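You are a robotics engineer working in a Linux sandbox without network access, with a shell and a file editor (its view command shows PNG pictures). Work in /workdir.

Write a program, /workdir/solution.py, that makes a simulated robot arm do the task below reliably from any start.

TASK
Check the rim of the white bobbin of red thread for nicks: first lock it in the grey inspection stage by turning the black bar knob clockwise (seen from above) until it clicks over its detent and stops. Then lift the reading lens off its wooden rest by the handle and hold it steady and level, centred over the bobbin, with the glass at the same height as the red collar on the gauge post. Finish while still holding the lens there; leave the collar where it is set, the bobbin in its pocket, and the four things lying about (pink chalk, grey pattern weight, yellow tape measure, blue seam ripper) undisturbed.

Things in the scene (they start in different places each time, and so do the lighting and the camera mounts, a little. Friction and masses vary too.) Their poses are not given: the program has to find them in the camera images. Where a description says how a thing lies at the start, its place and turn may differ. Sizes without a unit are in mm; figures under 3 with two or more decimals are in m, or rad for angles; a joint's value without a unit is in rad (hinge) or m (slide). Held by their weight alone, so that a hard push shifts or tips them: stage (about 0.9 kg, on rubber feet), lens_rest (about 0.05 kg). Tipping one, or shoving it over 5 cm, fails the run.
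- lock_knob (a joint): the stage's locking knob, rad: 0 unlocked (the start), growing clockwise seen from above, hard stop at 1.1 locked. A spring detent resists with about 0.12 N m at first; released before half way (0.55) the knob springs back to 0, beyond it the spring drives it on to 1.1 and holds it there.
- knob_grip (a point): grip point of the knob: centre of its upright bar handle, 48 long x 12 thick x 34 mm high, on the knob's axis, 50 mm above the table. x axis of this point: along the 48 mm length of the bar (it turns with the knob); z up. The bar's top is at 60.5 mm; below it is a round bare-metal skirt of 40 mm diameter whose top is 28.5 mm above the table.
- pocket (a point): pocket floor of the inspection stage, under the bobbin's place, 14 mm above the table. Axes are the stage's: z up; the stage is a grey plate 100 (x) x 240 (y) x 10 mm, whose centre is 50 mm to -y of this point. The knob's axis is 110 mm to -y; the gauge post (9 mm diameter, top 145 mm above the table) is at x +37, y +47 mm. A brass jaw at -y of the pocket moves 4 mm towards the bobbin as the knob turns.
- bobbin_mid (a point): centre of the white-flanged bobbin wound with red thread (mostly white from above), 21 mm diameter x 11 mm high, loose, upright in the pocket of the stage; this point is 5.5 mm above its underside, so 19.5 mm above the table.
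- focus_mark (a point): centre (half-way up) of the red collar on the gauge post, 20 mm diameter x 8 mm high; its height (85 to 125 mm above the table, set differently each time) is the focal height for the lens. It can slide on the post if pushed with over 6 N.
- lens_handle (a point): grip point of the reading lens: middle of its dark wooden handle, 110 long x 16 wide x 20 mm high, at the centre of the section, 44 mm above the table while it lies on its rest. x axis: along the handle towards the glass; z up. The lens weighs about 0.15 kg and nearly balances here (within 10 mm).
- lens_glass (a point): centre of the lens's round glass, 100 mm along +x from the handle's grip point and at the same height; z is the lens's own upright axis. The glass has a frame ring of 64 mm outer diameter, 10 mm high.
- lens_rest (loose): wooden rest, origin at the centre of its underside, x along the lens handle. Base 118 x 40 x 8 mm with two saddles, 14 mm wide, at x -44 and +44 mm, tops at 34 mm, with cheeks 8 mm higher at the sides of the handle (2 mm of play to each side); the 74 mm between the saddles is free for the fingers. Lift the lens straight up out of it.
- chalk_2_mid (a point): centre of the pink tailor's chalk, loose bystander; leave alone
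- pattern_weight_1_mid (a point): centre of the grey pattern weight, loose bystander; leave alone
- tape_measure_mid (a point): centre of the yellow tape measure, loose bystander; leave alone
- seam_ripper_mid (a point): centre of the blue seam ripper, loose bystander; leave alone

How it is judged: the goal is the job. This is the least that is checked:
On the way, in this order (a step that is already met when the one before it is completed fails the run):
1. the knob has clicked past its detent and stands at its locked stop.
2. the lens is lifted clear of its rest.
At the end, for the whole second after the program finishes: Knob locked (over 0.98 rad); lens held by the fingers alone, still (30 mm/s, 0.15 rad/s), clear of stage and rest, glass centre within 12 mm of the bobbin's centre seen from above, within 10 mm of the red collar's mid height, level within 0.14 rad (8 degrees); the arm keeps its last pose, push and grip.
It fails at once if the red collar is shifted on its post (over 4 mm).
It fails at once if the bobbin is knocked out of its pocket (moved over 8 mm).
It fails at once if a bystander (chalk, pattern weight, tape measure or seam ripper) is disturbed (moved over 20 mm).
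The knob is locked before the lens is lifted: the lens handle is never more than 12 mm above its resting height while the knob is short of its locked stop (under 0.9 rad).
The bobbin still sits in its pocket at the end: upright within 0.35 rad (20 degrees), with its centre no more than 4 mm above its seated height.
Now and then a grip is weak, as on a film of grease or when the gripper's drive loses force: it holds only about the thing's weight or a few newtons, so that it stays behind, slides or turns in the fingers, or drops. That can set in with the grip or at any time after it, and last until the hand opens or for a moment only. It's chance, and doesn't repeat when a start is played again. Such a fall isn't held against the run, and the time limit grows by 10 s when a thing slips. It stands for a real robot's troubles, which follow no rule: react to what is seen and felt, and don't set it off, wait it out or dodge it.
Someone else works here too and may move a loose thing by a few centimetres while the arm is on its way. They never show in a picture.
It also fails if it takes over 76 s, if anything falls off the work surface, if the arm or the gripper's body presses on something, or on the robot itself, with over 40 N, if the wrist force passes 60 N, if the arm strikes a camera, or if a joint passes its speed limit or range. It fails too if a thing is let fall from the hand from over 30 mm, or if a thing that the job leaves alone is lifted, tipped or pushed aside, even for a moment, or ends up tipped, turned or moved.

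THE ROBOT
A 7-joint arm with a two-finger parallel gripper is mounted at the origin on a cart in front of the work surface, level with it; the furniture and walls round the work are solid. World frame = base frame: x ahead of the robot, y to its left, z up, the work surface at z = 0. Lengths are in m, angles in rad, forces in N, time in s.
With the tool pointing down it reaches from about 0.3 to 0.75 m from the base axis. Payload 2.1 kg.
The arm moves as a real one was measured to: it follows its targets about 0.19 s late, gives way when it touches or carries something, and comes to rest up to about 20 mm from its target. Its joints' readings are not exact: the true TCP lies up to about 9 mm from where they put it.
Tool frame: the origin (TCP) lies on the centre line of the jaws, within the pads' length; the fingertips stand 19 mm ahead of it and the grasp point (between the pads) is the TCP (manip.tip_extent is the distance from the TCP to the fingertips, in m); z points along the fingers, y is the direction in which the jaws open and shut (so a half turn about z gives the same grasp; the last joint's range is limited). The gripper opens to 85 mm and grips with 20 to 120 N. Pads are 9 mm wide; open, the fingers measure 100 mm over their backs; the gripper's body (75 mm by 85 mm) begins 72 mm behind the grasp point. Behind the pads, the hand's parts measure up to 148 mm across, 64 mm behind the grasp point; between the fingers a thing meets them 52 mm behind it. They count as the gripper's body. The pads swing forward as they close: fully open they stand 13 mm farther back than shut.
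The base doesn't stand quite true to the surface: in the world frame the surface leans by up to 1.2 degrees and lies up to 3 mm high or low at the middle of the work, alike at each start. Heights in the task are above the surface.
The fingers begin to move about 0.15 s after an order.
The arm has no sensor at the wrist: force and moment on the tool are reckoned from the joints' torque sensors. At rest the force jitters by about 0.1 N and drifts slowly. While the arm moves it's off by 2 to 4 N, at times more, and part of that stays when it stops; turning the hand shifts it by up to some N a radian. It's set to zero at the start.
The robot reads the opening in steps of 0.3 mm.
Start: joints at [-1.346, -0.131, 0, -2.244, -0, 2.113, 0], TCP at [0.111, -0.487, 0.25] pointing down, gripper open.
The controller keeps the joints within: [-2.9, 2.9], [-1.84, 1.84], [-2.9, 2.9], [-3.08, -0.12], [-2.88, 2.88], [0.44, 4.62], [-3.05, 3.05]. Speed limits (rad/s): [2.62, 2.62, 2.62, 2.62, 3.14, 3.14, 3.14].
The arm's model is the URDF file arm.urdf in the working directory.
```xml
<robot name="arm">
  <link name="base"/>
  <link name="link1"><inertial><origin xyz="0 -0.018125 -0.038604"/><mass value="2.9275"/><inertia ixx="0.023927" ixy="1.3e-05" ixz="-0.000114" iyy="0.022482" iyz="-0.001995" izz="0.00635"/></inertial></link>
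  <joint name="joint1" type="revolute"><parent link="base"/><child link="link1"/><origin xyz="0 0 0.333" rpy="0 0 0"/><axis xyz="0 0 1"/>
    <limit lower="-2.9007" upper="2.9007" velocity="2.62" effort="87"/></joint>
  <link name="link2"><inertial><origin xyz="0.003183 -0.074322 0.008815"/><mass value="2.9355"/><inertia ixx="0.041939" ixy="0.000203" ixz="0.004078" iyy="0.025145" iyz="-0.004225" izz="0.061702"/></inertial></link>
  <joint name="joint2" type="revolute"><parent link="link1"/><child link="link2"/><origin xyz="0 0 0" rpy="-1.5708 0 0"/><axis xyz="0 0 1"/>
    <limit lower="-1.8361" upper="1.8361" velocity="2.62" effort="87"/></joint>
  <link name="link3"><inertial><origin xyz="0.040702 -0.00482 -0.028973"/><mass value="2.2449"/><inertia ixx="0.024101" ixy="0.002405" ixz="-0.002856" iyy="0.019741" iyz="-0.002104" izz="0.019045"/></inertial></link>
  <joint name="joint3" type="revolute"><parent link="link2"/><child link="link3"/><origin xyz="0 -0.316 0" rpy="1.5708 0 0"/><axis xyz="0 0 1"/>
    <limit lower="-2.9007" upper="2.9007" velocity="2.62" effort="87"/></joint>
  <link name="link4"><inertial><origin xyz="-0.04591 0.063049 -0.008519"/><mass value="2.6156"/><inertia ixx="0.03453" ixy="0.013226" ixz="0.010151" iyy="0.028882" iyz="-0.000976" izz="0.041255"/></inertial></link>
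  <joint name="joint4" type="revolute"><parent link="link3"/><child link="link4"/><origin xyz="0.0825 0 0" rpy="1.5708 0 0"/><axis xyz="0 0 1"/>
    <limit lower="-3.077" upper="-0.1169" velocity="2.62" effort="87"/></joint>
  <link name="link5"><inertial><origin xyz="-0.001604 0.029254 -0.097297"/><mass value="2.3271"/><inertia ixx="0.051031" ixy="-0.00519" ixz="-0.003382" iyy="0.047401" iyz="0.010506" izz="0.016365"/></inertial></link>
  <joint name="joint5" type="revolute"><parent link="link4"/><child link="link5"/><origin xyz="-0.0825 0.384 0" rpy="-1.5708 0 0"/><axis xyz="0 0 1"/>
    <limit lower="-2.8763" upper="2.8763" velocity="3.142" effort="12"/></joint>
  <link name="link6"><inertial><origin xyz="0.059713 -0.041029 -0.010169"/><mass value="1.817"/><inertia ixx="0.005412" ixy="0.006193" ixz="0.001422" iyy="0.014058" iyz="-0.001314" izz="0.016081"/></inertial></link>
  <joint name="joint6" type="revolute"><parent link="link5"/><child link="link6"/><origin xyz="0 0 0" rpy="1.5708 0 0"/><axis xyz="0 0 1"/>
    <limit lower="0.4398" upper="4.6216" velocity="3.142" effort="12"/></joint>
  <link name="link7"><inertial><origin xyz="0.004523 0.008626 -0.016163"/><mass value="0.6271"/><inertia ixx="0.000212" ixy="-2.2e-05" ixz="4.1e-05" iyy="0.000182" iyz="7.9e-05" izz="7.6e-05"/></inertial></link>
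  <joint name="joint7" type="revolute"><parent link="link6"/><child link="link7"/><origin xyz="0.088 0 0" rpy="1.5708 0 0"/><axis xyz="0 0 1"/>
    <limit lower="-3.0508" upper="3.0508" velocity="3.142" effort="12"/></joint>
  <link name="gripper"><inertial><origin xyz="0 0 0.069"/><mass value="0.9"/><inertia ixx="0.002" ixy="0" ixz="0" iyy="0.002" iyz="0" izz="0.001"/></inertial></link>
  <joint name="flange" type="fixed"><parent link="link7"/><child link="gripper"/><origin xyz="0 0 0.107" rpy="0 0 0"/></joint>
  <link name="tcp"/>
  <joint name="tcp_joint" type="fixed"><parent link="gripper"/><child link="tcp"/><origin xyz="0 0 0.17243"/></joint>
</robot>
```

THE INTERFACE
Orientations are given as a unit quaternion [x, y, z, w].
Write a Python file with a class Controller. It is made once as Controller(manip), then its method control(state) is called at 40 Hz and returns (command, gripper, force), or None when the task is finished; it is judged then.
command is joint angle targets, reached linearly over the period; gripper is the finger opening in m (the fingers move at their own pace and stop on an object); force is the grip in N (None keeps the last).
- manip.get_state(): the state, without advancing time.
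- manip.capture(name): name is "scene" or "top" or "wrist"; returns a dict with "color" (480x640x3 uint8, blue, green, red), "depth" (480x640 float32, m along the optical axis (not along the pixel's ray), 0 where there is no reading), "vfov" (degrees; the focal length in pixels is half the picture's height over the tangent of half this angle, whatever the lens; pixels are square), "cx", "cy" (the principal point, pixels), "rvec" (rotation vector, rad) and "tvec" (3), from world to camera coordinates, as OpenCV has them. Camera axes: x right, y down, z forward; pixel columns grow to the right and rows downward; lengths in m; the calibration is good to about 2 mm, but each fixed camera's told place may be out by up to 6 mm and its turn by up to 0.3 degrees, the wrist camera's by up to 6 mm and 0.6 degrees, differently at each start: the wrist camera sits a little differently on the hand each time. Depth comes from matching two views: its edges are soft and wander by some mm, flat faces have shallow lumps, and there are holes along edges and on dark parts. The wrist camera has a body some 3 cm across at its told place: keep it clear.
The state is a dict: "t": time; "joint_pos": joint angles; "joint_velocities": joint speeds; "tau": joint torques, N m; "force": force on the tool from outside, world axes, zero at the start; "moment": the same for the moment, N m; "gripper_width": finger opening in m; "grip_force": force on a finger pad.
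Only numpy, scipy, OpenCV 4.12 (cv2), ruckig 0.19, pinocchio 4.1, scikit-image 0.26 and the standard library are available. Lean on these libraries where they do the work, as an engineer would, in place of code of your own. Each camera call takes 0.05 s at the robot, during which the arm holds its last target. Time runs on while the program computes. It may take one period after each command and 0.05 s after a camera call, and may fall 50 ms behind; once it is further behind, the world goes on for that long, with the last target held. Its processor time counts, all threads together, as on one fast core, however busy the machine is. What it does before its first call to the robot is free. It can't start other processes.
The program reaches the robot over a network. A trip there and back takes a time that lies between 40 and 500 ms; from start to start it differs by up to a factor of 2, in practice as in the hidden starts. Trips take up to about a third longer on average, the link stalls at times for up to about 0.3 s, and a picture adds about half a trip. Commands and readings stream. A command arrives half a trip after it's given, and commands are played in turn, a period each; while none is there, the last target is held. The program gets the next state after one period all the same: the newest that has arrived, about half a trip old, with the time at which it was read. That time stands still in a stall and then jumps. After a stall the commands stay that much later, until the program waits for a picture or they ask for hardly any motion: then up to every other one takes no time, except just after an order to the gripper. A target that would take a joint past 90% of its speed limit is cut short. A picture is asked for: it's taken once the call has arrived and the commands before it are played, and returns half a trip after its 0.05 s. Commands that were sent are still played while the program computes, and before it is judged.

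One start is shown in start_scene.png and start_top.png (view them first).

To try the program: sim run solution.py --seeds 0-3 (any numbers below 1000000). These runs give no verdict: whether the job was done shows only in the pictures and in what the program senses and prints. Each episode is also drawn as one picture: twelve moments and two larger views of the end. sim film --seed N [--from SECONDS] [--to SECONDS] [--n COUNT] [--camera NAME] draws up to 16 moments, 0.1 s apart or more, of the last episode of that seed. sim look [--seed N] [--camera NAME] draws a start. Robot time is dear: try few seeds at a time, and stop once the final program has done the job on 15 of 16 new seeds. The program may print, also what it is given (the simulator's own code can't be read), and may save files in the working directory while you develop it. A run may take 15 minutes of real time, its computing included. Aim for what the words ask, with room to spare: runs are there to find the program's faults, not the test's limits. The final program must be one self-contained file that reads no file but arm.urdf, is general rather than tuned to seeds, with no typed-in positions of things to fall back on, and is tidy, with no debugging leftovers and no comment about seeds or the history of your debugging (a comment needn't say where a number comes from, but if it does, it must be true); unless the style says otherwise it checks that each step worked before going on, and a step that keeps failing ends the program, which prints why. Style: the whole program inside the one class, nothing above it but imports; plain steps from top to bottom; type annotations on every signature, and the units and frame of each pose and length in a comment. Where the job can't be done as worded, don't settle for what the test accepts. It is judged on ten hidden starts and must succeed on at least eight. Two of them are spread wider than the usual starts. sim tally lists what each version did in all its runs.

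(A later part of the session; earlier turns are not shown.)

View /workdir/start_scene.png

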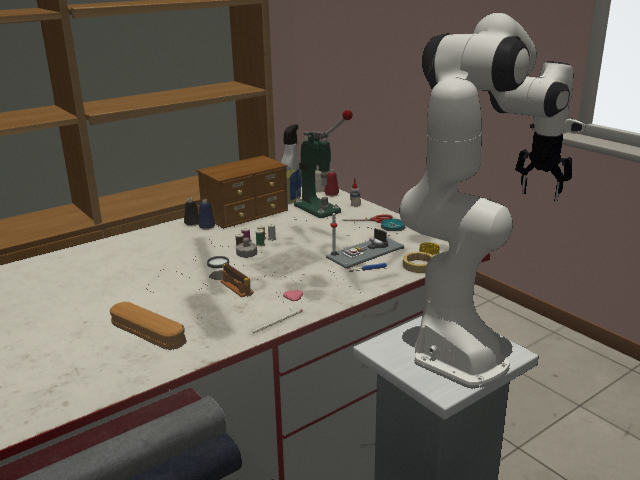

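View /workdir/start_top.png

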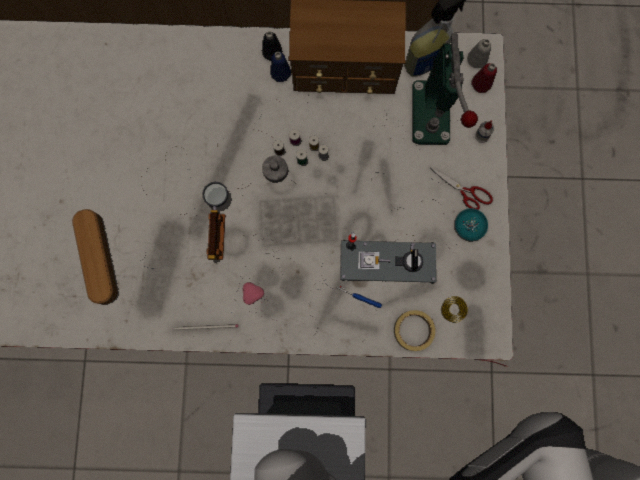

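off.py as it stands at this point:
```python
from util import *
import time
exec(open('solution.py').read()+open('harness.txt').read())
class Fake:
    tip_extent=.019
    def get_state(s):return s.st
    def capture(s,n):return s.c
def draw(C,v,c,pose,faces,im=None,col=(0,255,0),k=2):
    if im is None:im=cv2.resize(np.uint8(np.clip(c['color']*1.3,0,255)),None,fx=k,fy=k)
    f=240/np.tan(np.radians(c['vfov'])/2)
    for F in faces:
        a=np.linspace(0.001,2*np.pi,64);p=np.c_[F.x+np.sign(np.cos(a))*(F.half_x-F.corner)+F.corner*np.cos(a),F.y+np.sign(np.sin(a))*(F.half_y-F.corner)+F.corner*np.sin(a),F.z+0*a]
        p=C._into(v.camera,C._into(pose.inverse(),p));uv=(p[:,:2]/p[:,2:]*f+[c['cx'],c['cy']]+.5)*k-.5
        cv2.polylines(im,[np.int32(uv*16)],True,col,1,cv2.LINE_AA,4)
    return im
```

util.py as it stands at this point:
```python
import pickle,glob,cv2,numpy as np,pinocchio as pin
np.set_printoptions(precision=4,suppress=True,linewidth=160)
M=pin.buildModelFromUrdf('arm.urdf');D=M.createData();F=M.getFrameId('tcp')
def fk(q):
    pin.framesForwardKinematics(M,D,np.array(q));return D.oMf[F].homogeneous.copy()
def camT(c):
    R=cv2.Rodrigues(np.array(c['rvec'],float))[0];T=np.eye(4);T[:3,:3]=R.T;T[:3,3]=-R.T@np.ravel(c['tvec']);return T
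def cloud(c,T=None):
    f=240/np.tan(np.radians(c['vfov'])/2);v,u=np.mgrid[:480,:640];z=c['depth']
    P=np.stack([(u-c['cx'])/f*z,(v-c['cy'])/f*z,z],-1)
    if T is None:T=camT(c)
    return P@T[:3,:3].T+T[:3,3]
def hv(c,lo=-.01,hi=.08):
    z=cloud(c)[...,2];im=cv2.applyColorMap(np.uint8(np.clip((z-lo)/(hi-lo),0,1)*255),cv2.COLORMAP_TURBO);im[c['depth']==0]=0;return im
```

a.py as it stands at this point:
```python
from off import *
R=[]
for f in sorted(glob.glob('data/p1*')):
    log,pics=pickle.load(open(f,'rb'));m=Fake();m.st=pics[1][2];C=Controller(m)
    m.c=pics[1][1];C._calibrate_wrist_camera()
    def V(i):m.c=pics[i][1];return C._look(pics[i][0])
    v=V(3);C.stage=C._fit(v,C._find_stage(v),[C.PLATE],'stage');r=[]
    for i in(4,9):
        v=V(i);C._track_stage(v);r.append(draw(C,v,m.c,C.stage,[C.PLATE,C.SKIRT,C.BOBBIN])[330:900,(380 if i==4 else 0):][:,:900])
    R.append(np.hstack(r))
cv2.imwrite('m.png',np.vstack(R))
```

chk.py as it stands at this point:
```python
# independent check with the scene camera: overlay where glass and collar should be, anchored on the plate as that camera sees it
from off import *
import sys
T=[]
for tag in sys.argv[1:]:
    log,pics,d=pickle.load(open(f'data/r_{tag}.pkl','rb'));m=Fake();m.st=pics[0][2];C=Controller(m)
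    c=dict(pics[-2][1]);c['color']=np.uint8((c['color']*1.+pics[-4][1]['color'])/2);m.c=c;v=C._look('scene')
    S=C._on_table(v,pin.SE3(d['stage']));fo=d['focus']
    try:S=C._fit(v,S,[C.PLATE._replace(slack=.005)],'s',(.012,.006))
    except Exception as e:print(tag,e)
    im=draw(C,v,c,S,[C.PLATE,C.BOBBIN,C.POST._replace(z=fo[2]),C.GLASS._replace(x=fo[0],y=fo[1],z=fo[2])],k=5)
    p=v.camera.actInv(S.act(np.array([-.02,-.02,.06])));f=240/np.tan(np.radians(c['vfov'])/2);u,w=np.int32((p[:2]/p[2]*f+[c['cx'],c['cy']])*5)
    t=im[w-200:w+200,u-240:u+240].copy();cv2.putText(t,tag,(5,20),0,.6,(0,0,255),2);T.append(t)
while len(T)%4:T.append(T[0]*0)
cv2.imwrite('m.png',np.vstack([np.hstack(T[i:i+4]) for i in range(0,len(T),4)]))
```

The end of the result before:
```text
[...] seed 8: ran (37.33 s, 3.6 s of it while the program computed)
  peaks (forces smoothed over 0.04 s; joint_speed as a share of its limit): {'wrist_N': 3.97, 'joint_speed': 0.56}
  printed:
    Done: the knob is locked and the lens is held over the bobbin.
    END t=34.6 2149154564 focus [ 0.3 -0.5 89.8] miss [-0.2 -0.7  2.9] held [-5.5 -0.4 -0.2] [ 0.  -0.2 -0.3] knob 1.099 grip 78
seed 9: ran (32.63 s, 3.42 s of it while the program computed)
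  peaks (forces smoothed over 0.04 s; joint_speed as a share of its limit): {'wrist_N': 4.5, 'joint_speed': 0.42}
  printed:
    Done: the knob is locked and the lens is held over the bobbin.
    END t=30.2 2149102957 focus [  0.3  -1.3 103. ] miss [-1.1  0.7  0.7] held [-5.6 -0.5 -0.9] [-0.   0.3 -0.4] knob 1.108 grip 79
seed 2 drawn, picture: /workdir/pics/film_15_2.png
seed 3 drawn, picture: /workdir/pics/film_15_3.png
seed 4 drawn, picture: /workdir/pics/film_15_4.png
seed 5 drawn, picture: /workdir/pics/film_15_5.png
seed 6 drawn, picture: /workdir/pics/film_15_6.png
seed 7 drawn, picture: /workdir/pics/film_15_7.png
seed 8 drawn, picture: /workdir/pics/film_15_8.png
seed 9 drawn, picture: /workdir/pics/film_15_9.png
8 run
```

```bash
cd /workdir; cat > chk.py <<'E'
# independent check: scene-camera overlay anchored on the red collar; top-camera before/after difference
from off import *
import sys
T=[];U=[]
for tag in sys.argv[1:]:
    log,pics,d=pickle.load(open(f'data/r_{tag}.pkl','rb'));m=Fake();m.st=pics[0][2];C=Controller(m)
    c=dict(pics[-2][1]);c['color']=np.uint8((c['color']*1.+pics[-4][1]['color'])/2);m.c=c;v=C._look('scene')
    S=C._on_table(v,pin.SE3(d['stage']));fo=d['focus'];f=240/np.tan(np.radians(c['vfov'])/2)
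    def px(p):p=v.camera.actInv(S.act(np.array(p)));return p[:2]/p[2]*f+[c['cx'],c['cy']]
    u=px([.037,.047,fo[2]]);b,g,r=c['color'].astype(float).transpose(2,0,1);Y,X=np.mgrid[:480,:640];w=np.clip(r-1.6*np.maximum(b,g),0,20)*(np.hypot(X-u[0],Y-u[1])<14)
    if w.sum()>0:c['cx']+=(w*X).sum()/w.sum()-u[0];c['cy']+=(w*Y).sum()/w.sum()-u[1]
    im=draw(C,v,c,S,[C.PLATE,C.BOBBIN,C.GLASS._replace(x=fo[0],y=fo[1],z=fo[2])],k=4)
    u,w=np.int32(px([-.02,-.02,.06])*4)
    t=im[w-150:w+150,u-190:u+190].copy();cv2.putText(t,tag,(5,20),0,.6,(0,0,255),2)
    a=[p[1] for p in pics if p[0]=='top'];A,B=[cv2.cvtColor(x['color'],cv2.COLOR_BGR2GRAY)[100:360,115:495]*1. for x in(a[0],a[-1])];k=170/np.median(A)
    T.append(np.vstack([t,np.uint8(np.clip(np.dstack([B,B,A])*k,0,255))]))
while len(T)%5:T.append(T[0]*0)
cv2.imwrite('m.png',np.vstack([np.hstack(T[i:i+5]) for i in range(0,len(T),5)]))
E
python chk.py $(ls data/r_*.txt | sed 's/.*r_//; s/.txt//'); grep -h "search" data/r_*.txt | cut -c1-100
```

View /workdir/m.png

```text
0.00 search stage [570.  -10.   -0.1] [ 0.2 -0.3 18. ] 0.83 cpu 0.36
0.00 search lens [546.  366.    1.8] [ 0.3 -0.3 -0. ] 0.69 cpu 0.90
4.20 search stage [585.7 -25.9   4.7] [-1.2 -1.4 18. ] 0.83 cpu 0.39
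18.73 search lens [557.7 358.    5.2] [ 0.1 -1.9 -6. ] 0.75 cpu 0.92
0.00 search stage [566.  302.    1.7] [  0.2  -0.4 -18. ] 0.80 cpu 0.33
0.00 search lens [ 586. -110.    1.] [ 0.1 -0.4  6. ] 0.74 cpu 0.91
4.91 search stage [569.8 294.1   5.2] [ -0.1  -1.8 -18. ] 0.81 cpu 0.36
17.95 search lens [ 585.7 -125.8    4.6] [-1.6 -1.3 12. ] 0.76 cpu 0.89
0.00 search stage [566.  -10.   -3.4] [ 0.1 -0.4 -6. ] 0.82 cpu 0.43
0.00 search lens [578. 178.  -3.] [  0.2  -0.3 -18. ] 0.77 cpu 1.08
4.50 search stage [577.8 -13.9   4.7] [ -0.3  -1.6 -12. ] 0.80 cpu 0.37
17.52 search lens [589.8 178.    5.1] [  0.4  -1.7 -24. ] 0.73 cpu 0.95
0.00 search stage [610. 206.   6.] [  0.4  -0.4 -18. ] 0.81 cpu 0.43
0.00 search lens [614.  -54.    4.9] [  0.4  -0.4 -18. ] 0.76 cpu 1.12
4.87 search stage [617.7 202.    5.2] [  0.4  -1.7 -18. ] 0.82 cpu 0.38
17.93 search lens [613.8 -65.9   4.2] [ -0.   -1.6 -18. ] 0.72 cpu 0.99
0.00 search stage [ 618.  -130.     4.8] [-0.2 -0.3  6. ] 0.80 cpu 0.43
0.00 search lens [554.  206.    3.7] [ -0.1  -0.3 -12. ] 0.72 cpu 1.09
4.38 search stage [ 629.7 -133.8    5.1] [-1.1 -1.5  0. ] 0.81 cpu 0.37
19.18 search lens [561.8 210.1   4.5] [  0.   -1.9 -18. ] 0.81 cpu 1.06
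0.00 search stage [582.  262.   -3.2] [  0.2  -0.1 -18. ] 0.81 cpu 0.44
0.00 search lens [ 594.  -162.    -4.2] [  0.2  -0.1 -18. ] 0.78 cpu 1.08
5.23 search stage [597.7 254.1   5.4] [  0.2  -1.9 -18. ] 0.81 cpu 0.38
18.55 search lens [ 605.8 -169.8    4.3] [ -0.6  -1.7 -18. ] 0.75 cpu 1.08
0.00 search stage [542.   50.    7.9] [  0.3  -0.6 -12. ] 0.81 cpu 0.38
0.00 search lens [490.  350.    8.2] [-0.  -0.7 18. ] 0.69 cpu 1.00
4.42 search stage [553.7  46.1   3.5] [ -0.1  -2.  -12. ] 0.81 cpu 0.38
17.84 search lens [501.6 353.9   3.7] [-0.1 -2.1 12. ] 0.73 cpu 1.00
0.00 search stage [638.   30.    3.7] [-0.  -0.4 12. ] 0.80 cpu 0.36
0.00 search lens [546.  162.    3.3] [-0.  -0.4 18. ] 0.81 cpu 0.91
4.57 search stage [641.9  22.1   6.6] [-0.8 -1.1 12. ] 0.81 cpu 0.38
17.59 search lens [545.9 154.    5.7] [-0.7 -1.2 18. ] 0.83 cpu 0.89
0.00 search stage [490.  322.    4.6] [ 0.  -0.6 -6. ] 0.82 cpu 0.39
0.00 search lens [570.  -46.    5.5] [ 0.  -0.6 -6. ] 0.78 cpu 1.00
4.97 search stage [501.7 322.    5.5] [ 0.  -1.9 -6. ] 0.81 cpu 0.35
18.77 search lens [577.8 -53.9   5.1] [-0.7 -1.7 -6. ] 0.76 cpu 1.01
0.00 search stage [526.  314.    5.1] [ 0.1 -0.5 12. ] 0.82 cpu 0.40
0.00 search lens [ 530.  -162.     3.7] [ 0.2 -0.4 -6. ] 0.81 cpu 1.11
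5.47 search stage [537.7 314.    4.6] [-0.1 -1.8 12. ] 0.83 cpu 0.40
19.29 search lens [ 537.8 -165.9    3.3] [-0.4 -1.5 -6. ] 0.82 cpu 0.91
```

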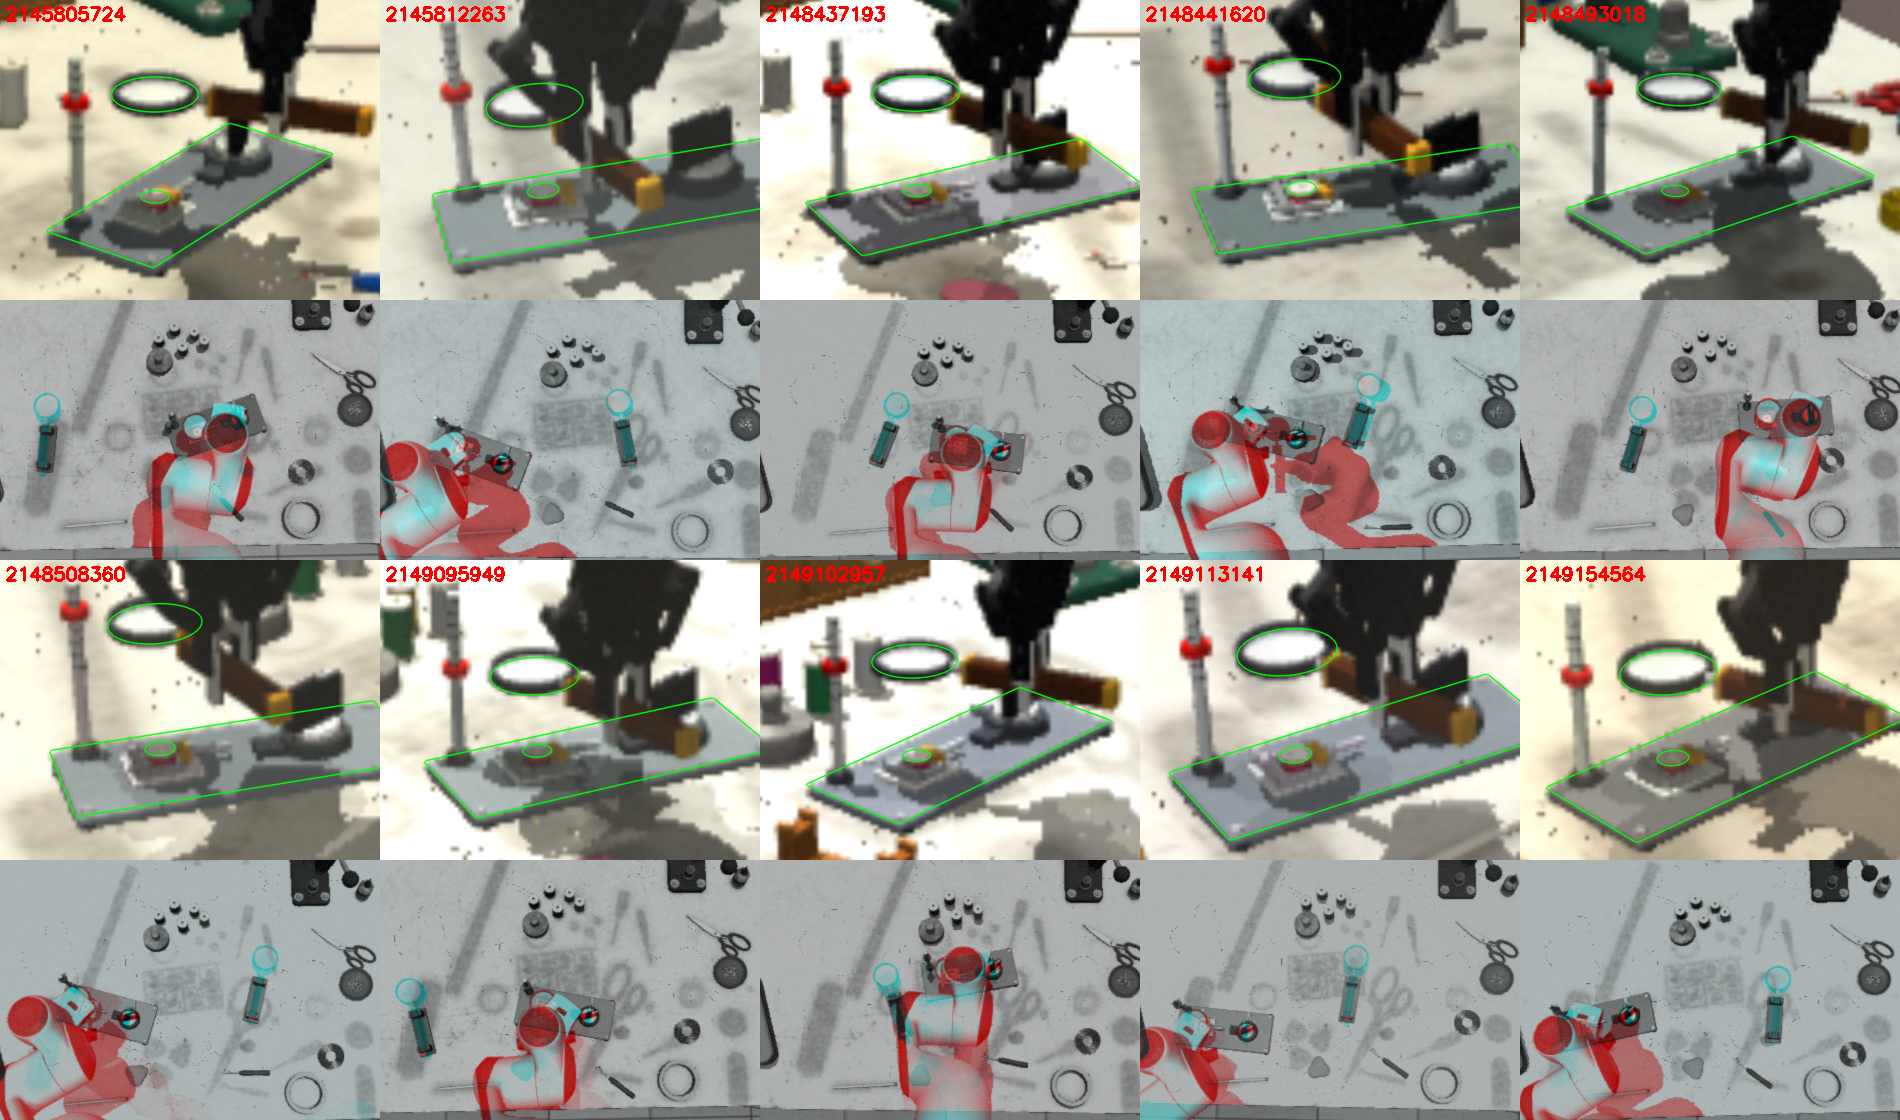

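```bash
cd /workdir; cat > inj.txt <<'E'

Base2=Controller
class Controller(Base2):
    MODE='@@'; n=None; done=False; checks=0
    def _close(s,w,n):
        yield from super()._close(w,n)
        if n!='knob' and s.MODE=='stay' and s.n is None: s.n=0
    def _check_hold(s):
        v=yield from super()._check_hold(); s.checks+=1
        if s.n is None and s.checks==1 and s.MODE in('mid','turn'): s.n=-42
        return v
    def _centre_lens(s):
        if s.n is None and s.MODE in('end','turnend'): s.n=-45
        yield from super()._centre_lens()
    def _choose_grip(s,v):
        g=super()._choose_grip(v); s.say('grip',P(g))
        return s._pose(x=-.008) if s.MODE.startswith('turn') and s.n is None else g
    def inject(s,r):
        if s.n is None or s.done: return r
        s.n+=1
        if s.n<0: return r
        if s.MODE.startswith('turn'):
            if r[1]>.02: s.done=True; return r
            return r[0],min(.0130+s.n*.0002,WID),20
        if s.n>(30 if s.MODE=='stay' else 10): s.done=True
        return r[0],.020,r[2]
WID=.0155
E
cat > t.sh <<'E'
(cat solution.py harness.txt; sed "s/@@/$1/" inj.txt) > dev_$1.py; echo "== $1"; sim run dev_$1.py --seeds $2 | grep -v printed
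E
sh t.sh stay 2; sh t.sh mid 3; sh t.sh end 4; sh t.sh turn 7
```

```text
== stay
seed 2: ran (44.67 s, 4.51 s of it while the program computed)
  peaks (forces smoothed over 0.04 s; joint_speed as a share of its limit): {'wrist_N': 3.81, 'joint_speed': 0.62}
    25.5 s: trying again to hold the lens over the bobbin: the lens has slipped out of the fingers
    Done: the knob is locked and the lens is held over the bobbin.
    END t=42.3 2157289668 focus [  0.4   0.2 111.7] miss [-1.6 -0.3  2.3] held [-5.8 -0.4 -0. ] [ 0.   0.3 -0.1] knob 1.107 grip 78
seed 2 drawn, picture: /workdir/pics/film_16_2.png
1 run
== mid
seed 3: ran (48.26 s, 4.89 s of it while the program computed)
  peaks (forces smoothed over 0.04 s; joint_speed as a share of its limit): {'wrist_N': 4.78, 'joint_speed': 0.37}
    28.2 s: trying again to hold the lens over the bobbin: the lens handle is not where it should be
    28.4 s: while laying the lens down: the lens has slipped out of the fingers
    Done: the knob is locked and the lens is held over the bobbin.
    END t=45.9 2158210543 focus [  0.2  -0.5 110.4] miss [-1.2 -0.9 -0.4] held [ -6.   -0.5 -12.9] [ 0.   0.1 -0.1] knob 1.097 grip 41
seed 3 drawn, picture: /workdir/pics/film_17_3.png
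1 run
== end
seed 4: ran (35.9 s, 3.75 s of it while the program computed)
  peaks (forces smoothed over 0.04 s; joint_speed as a share of its limit): {'wrist_N': 3.81, 'joint_speed': 0.66}
    32.8 s: trying again to hold the lens over the bobbin: the lens handle is not where it should be
    32.8 s: while laying the lens down: there is no free place to lay the lens
    32.8 s: trying again to hold the lens over the bobbin: there is no free place to lay the lens
    32.8 s: while laying the lens down: there is no free place to lay the lens
    32.8 s: trying again to hold the lens over the bobbin: there is no free place to lay the lens
    32.8 s: while laying the lens down: there is no free place to lay the lens
    Stopped: could not hold the lens over the bobbin: there is no free place to lay the lens
    END t=32.8 2158901753 focus [  0.4  -1.7 121.6] miss [-27.2 -15.9  -0.3] held [-5.7 -0.7  0.3] [ 0.  -0.  -0.2] knob 1.091 grip 0
seed 4 drawn, picture: /workdir/pics/film_18_4.png
1 run
== turn
seed 7: ran (35.61 s, 3.7 s of it while the program computed)
  peaks (forces smoothed over 0.04 s; joint_speed as a share of its limit): {'wrist_N': 6.03, 'joint_speed': 0.42}
    Done: the knob is locked and the lens is held over the bobbin.
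    END t=33.1 2159624408 focus [ 0.1 -0.2 84.9] miss [-0.1 -0.5  1.1] held [ 5.7 -0.6  2. ] [-0.   0.2 -0.3] knob 1.102 grip 13
seed 7 drawn, picture: /workdir/pics/film_19_7.png
1 run
```

```bash
cd /workdir; awk '$1>26' data/r_2158210543.txt | cut -c1-150; awk '$1>23' data/r_2159624408.txt | grep held; cat > w.py <<'E'
from util import *
import sys
T=[]
for a in sys.argv[1:]:
    tag,t0,t1=a.split(':');log,pics,d=pickle.load(open(f'data/r_{tag}.pkl','rb'))
    for n,c,s in pics:
        if float(t0)<s['t']<float(t1):im=c['color'].copy();cv2.putText(im,'%s %.1f'%(tag,s['t']),(5,20),0,.7,(0,0,255),2);T.append(im)
while len(T)%3:T.append(T[0]*0)
cv2.imwrite('m.png',np.vstack([np.hstack(T[i:i+3]) for i in range(0,len(T),3)]))
E
python w.py 2158210543:28:42 2158901753:32:34
```

View /workdir/m.png

```text
26.37   pause [1.  0.1 4.5] [-0.1 -0.2  0.1] [-3.4  6.7  3.1 -2.9  3.7  8.3 -1.8] [ 0.9 -1.   0.   1.   1.  -1.  -1. ] F [-0.9  0.3 -5.2]
26.37 fit handle in the fingers [555.6 211.8 104.7] [ -0.1  -1.7 -16.3] d [-1.7 -0.6  0. ] [ 0.   0.  -0.3] q [6.  6.4]
26.37 held [-5.8 -0.6  0.2] [-0.   0.4 -0.3] 0.013072 78.45891006213606
28.16   pause [ 1.2 -2.8  5.4] [ 0.1 -0.4 -0.1] [ 3.2 13.8  2.   4.1  0.7  2.7  2.3] [-1. -1.  0. -1. -1.  1. -1.] F [-1.9 -2.6 -2.5]
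28.16 held [-5.8 -0.6  0.2] [-0.   0.4 -0.3] 0.020064000000000002 0.0
29.21 fingers 0.041952 0.0 [-1.5 -2.  -2.2]
31.51   pause [-0.4 -1.1  0.1] [-0.1 -0.1  0. ] [-1.1  2.8  2.   3.9  2.2 -2.2  0.3] [-1.  1.  0.  1.  1. -1. -1.] F [-1.3 -0.7 -1.3]
31.51 search lens [521.8  74.1   3.6] [-0.5 -1.8 -6. ] 0.93 cpu 1.01
31.51 fit lens [521.9  73.9  13. ] [-0.5 -1.6 -6.4] d [ 0.5 -0.2  0. ] [ 0.   0.  -0.4] q [6.4 9.1]
31.51 fit lens [521.8  73.9  13.1] [-0.5 -1.8 -6.4] d [-0.1 -0.   0. ] [ 0.  0. -0.] q [5.9 9. ]
31.51 grip [ 4.   0.  13.9] [ 0. -0.  0.]
34.23   pause [-0.8  0.2 -1.7] [-0.  0.  0.] [-2.7 -2.3  2.   2.5  0.2 -4.6 -0.8] [ 1.  1.  0. -1. -1.  1.  1.] F [-1.   0.  -1.8]
34.23 fit lens handle [519.  77.  13.] [-0.5 -1.8 -6.2] d [-3.2  2.7 -0. ] [0.  0.  0.2] q [5.5 2.9]
36.23   pause [0.1 1.3 1.1] [ 0.  -0.1  0. ] [-4.5  2.6  2.   1.  -0.6 -0.4 -1.3] [-0.5  1.   0.   1.  -1.   1.   1. ] F [-1.3 -0.8 -1.5]
36.61   pause [0.9 1.1 1.5] [ 0.  -0.2  0. ] [-3.7  2.6  2.  -0.3 -0.6 -0.4 -0.9] [-1.   1.   1.   1.  -0.6 -0.4 -1. ] F [-1.3 -0.4 -1.6]
36.98   pause [1.  0.4 1.3] [ 0.  -0.2 -0. ] [-2.4  2.2  2.  -0.3 -0.6 -0.4 -0.7] [-1.   1.   1.  -0.3 -0.6 -0.4 -0.9] F [-1.3 -0.3 -1.6]
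37.36   pause [0.6 0.2 0.6] [ 0.  -0.1 -0.1] [-1.1  0.9  1.  -0.3 -0.6 -0.4 -0.7] [-1.   1.   1.  -0.3 -0.6 -0.4 -0.7] F [-0.8 -0.4 -1. ]
37.36 fit lens handle [517.3  78.   12.9] [-0.5 -1.8 -6.1] d [-1.8  0.9 -0. ] [0.  0.  0.1] q [3.6 4.9]
38.59 fingers 0.013680000000000001 41.163257360458374 [-0.6 -0.9 -2.8]
40.26   pause [-1.2 -0.3  4.6] [-0.1 -0.2  0.1] [-1.6 13.9  0.8  5.7  2.7  5.1 -1.6] [ 1. -1.  0.  1.  1. -1. -1.] F [-2.  -1.1 -3.2]
40.26 fit handle in the fingers [515.5  76.3 107.8] [-0.6 -2.1 -6.4] d [-2.  -0.7  0. ] [ 0.   0.  -0.2] q [3.9 8.3]
40.26 held [ -6.   -0.7 -12.9] [ 0.  -0.1 -0.2] 0.013680000000000001 41.15493178367615
41.94   pause [-2.1 -3.1  2.6] [ 0.  -0.1 -0.2] [ 6.3 10.5  0.6  5.6 -0.9  3.5  3.7] [-1. -1.  0. -1. -1.  1. -1.] F [-1.9 -0.1 -2.9]
41.94 fit handle in the fingers [482.1 -44.7 106.7] [-1.3 -0.9  2.8] d [0.1 0.1 0. ] [0.  0.  0.1] q [3.2 8. ]
41.94 held [ -5.9  -0.6 -12.8] [ 0.   0.1 -0.1] 0.013680000000000001 41.155298352241516
43.71   pause [-3.1 -1.9 -1.6] [ 0.1  0.1 -0.2] [ 6.9 -1.2 -0.4  2.7 -1.  -1.9  3.7] [-1.  1.  0.  1.  1. -1. -1.] F [-2.6 -1.  -2.9]
43.71 fit handle in the fingers [ 503.2 -185.4  111.3] [-1.4 -0.4 19.9] d [-0.1  0.1  0. ] [0.  0.  0.1] q [4.4 7.5]
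43.71 held [ -6.1  -0.6 -13. ] [ 0.   0.2 -0.1] 0.013680000000000001 41.16720199584961
43.71 fit stage [ 625.9 -132.7    7. ] [-1.  -1.5  2.9] d [ 0.4  1.2 -0. ] [ 0. -0.  0.] q [5.5 3.6]
45.08   pause [-0.1  2.3 -1.2] [0.1 0.1 0.1] [-2.7  0.4 -0.4  4.   0.1 -1.7 -1.9] [ 1.  1.  0.  1.  1. -1.  1.] F [-3.2 -0.9 -3.8]
45.51   pause [-0.6  0.3 -0.5] [0. 0. 0.] [ 0.7  0.1 -0.4  1.4  0.1 -0.3  0.3] [-1.   0.4 -0.4  1.   0.1 -1.  -1. ] F [-3.   0.2 -4.1]
45.88   pause [-0.7 -0.1 -0.4] [ 0.  0. -0.] [ 1.3  0.1 -0.4  1.1  0.1 -0.2  0.7] [0. 0. 0. 0. 0. 0. 0.] F [-2.9  0.1 -4.3]
45.88 fit handle in the fingers [ 528.6 -165.9  115. ] [-1.4 -1.1 20. ] d [ 0.1  0.1 -0. ] [ 0.   0.  -0.1] q [3.2 6.3]
45.88 held [ -6.   -0.5 -12.9] [ 0.   0.1 -0.1] 0.013680000000000001 41.15909457206726
45.88 fit stage [ 626.6 -132.1    7. ] [-1.  -1.5  2.7] d [ 0.7  0.6 -0. ] [ 0.   0.  -0.2] q [6.1 4.2]
25.37 held [ 5.6 -0.7  1.7] [-0.   0.1 -0.3] 0.013376 78.27902441007836
27.03 held [ 5.5 -0.6  1.7] [ 0.   0.3 -0.2] 0.013680000000000001 65.87062998381043
28.72 held [ 5.9 -0.6  1.9] [ 0.   0.1 -0.2] 0.015504 12.712768167257309
30.49 held [ 5.5 -0.6  2. ] [ 0.   0.1 -0.1] 0.015504 12.735378742218018
33.13 held [ 5.7 -0.6  2. ] [-0.   0.2 -0.3] 0.015504 12.723950296640396
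```

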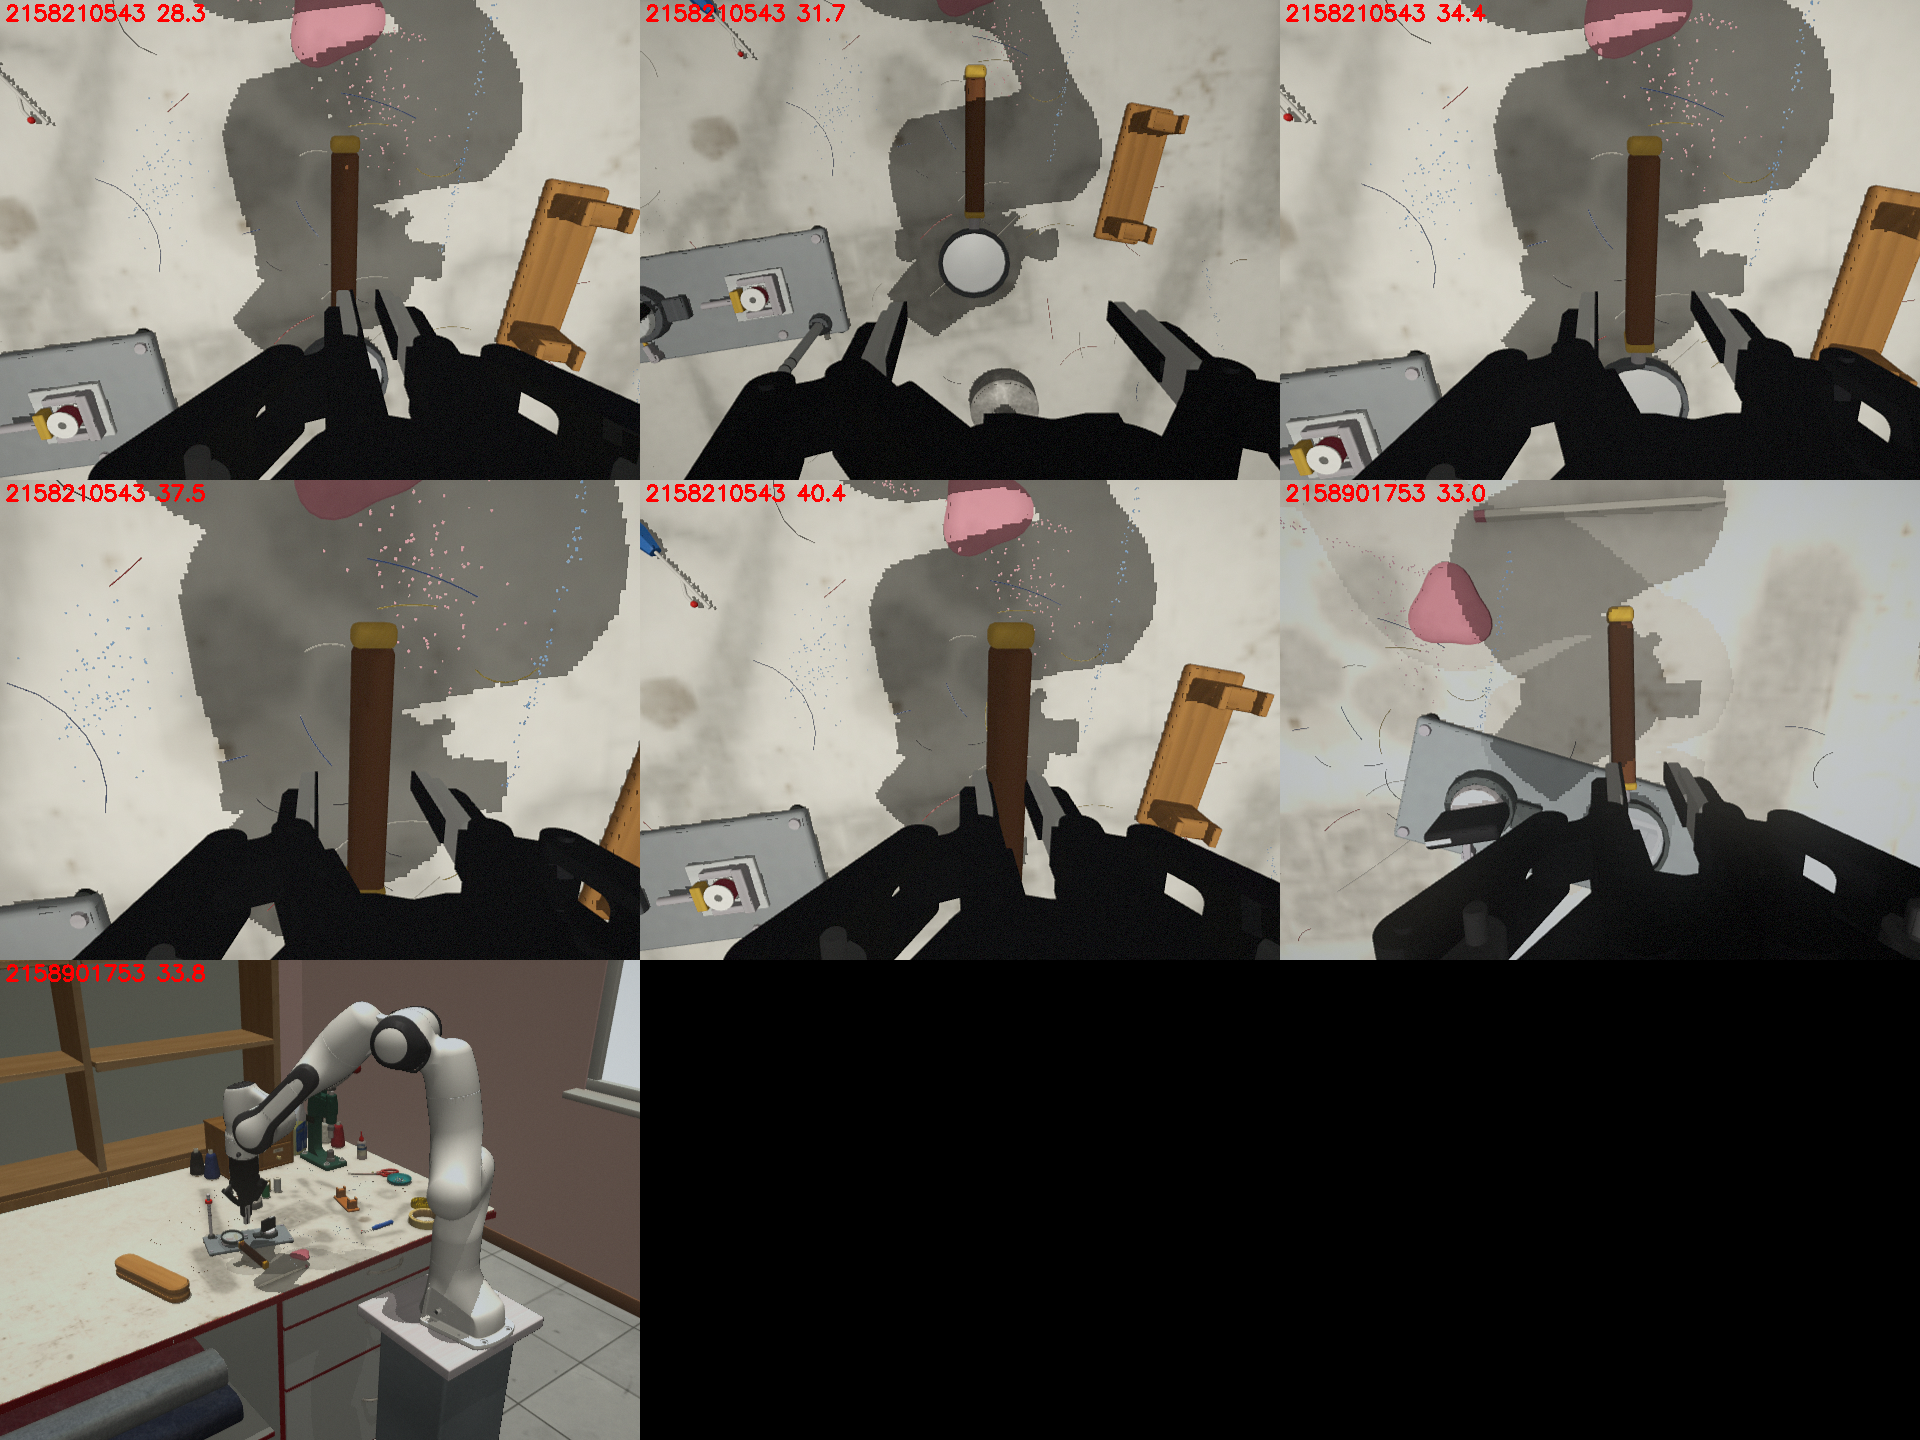

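```bash
cd /workdir; cat > a.py <<'E'
from off import *
log,pics,d=pickle.load(open('data/r_2148508360.pkl','rb'));m=Fake();m.st=pics[0][2];C=Controller(m);m.c=pics[1][1];v=C._look('top')
p=v.points[v.smooth];p=p[(p[:,0]>.35)&(p[:,2]>.09)]
for y in np.arange(-.55,.5,.05):
    k=p[(abs(p[:,1]-y)<.025)]
    if len(k):print(round(y,2),k[k[:,0].argmin()], k[k[:,2]>.2][:,0].min() if (k[:,2]>.2).any() else '')
T=[]
for f in sorted(glob.glob('data/r_214*.pkl')):
    log,pics,d=pickle.load(open(f,'rb'));m.c=pics[1][1];v=C._look('top');h=C._height_map(v,1.)
    t=cv2.medianBlur(np.abs(h),3)>.005;t2=cv2.medianBlur(h,3)>.0045;T.append(cv2.resize(np.uint8(np.dstack([t,t2,t2])*255),None,fx=2,fy=2,interpolation=0)[::-1,::-1])
cv2.imwrite('m.png',np.vstack([np.hstack(T[i:i+3]) for i in(0,3,6)]))
E
sed -i 's/^exec(.*/&\nnp.set_printoptions(precision=3)/' off.py; python a.py; for n in "fit stage" "fit knob" "fit bobbin" "fit lens" "fit handle"; do echo $n; grep -h "$n" data/r_*.txt | sed 's/.*q \[//; s/\]//' | awk '{if($1>a)a=$1; if($2>b)b=$2} END{print a,b}'; done
```

View /workdir/m.png

```text
-0.45 [ 0.993 -0.452  0.092] 
-0.35 [ 0.738 -0.326  0.389] 0.7382843365309896
-0.3 [ 0.734 -0.314  0.385] 0.7344161684648125
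-0.25 [ 0.989 -0.225  0.121] 
-0.2 [ 0.97  -0.176  0.17 ] 
-0.15 [ 0.961 -0.155  0.125] 
-0.1 [ 0.971 -0.103  0.167] 
-0.05 [ 0.96  -0.027  0.124] 
0.0 [ 0.959 -0.024  0.126] 
0.05 [0.971 0.038 0.17 ] 
0.1 [1.009 0.08  0.092] 
0.3 [0.627 0.293 0.124] 
fit stage
6.5 25.2
fit knob
2.9 21.6
fit bobbin
14.9 11.8
fit lens
6.4 15.4
fit handle
7.9 10.2
```

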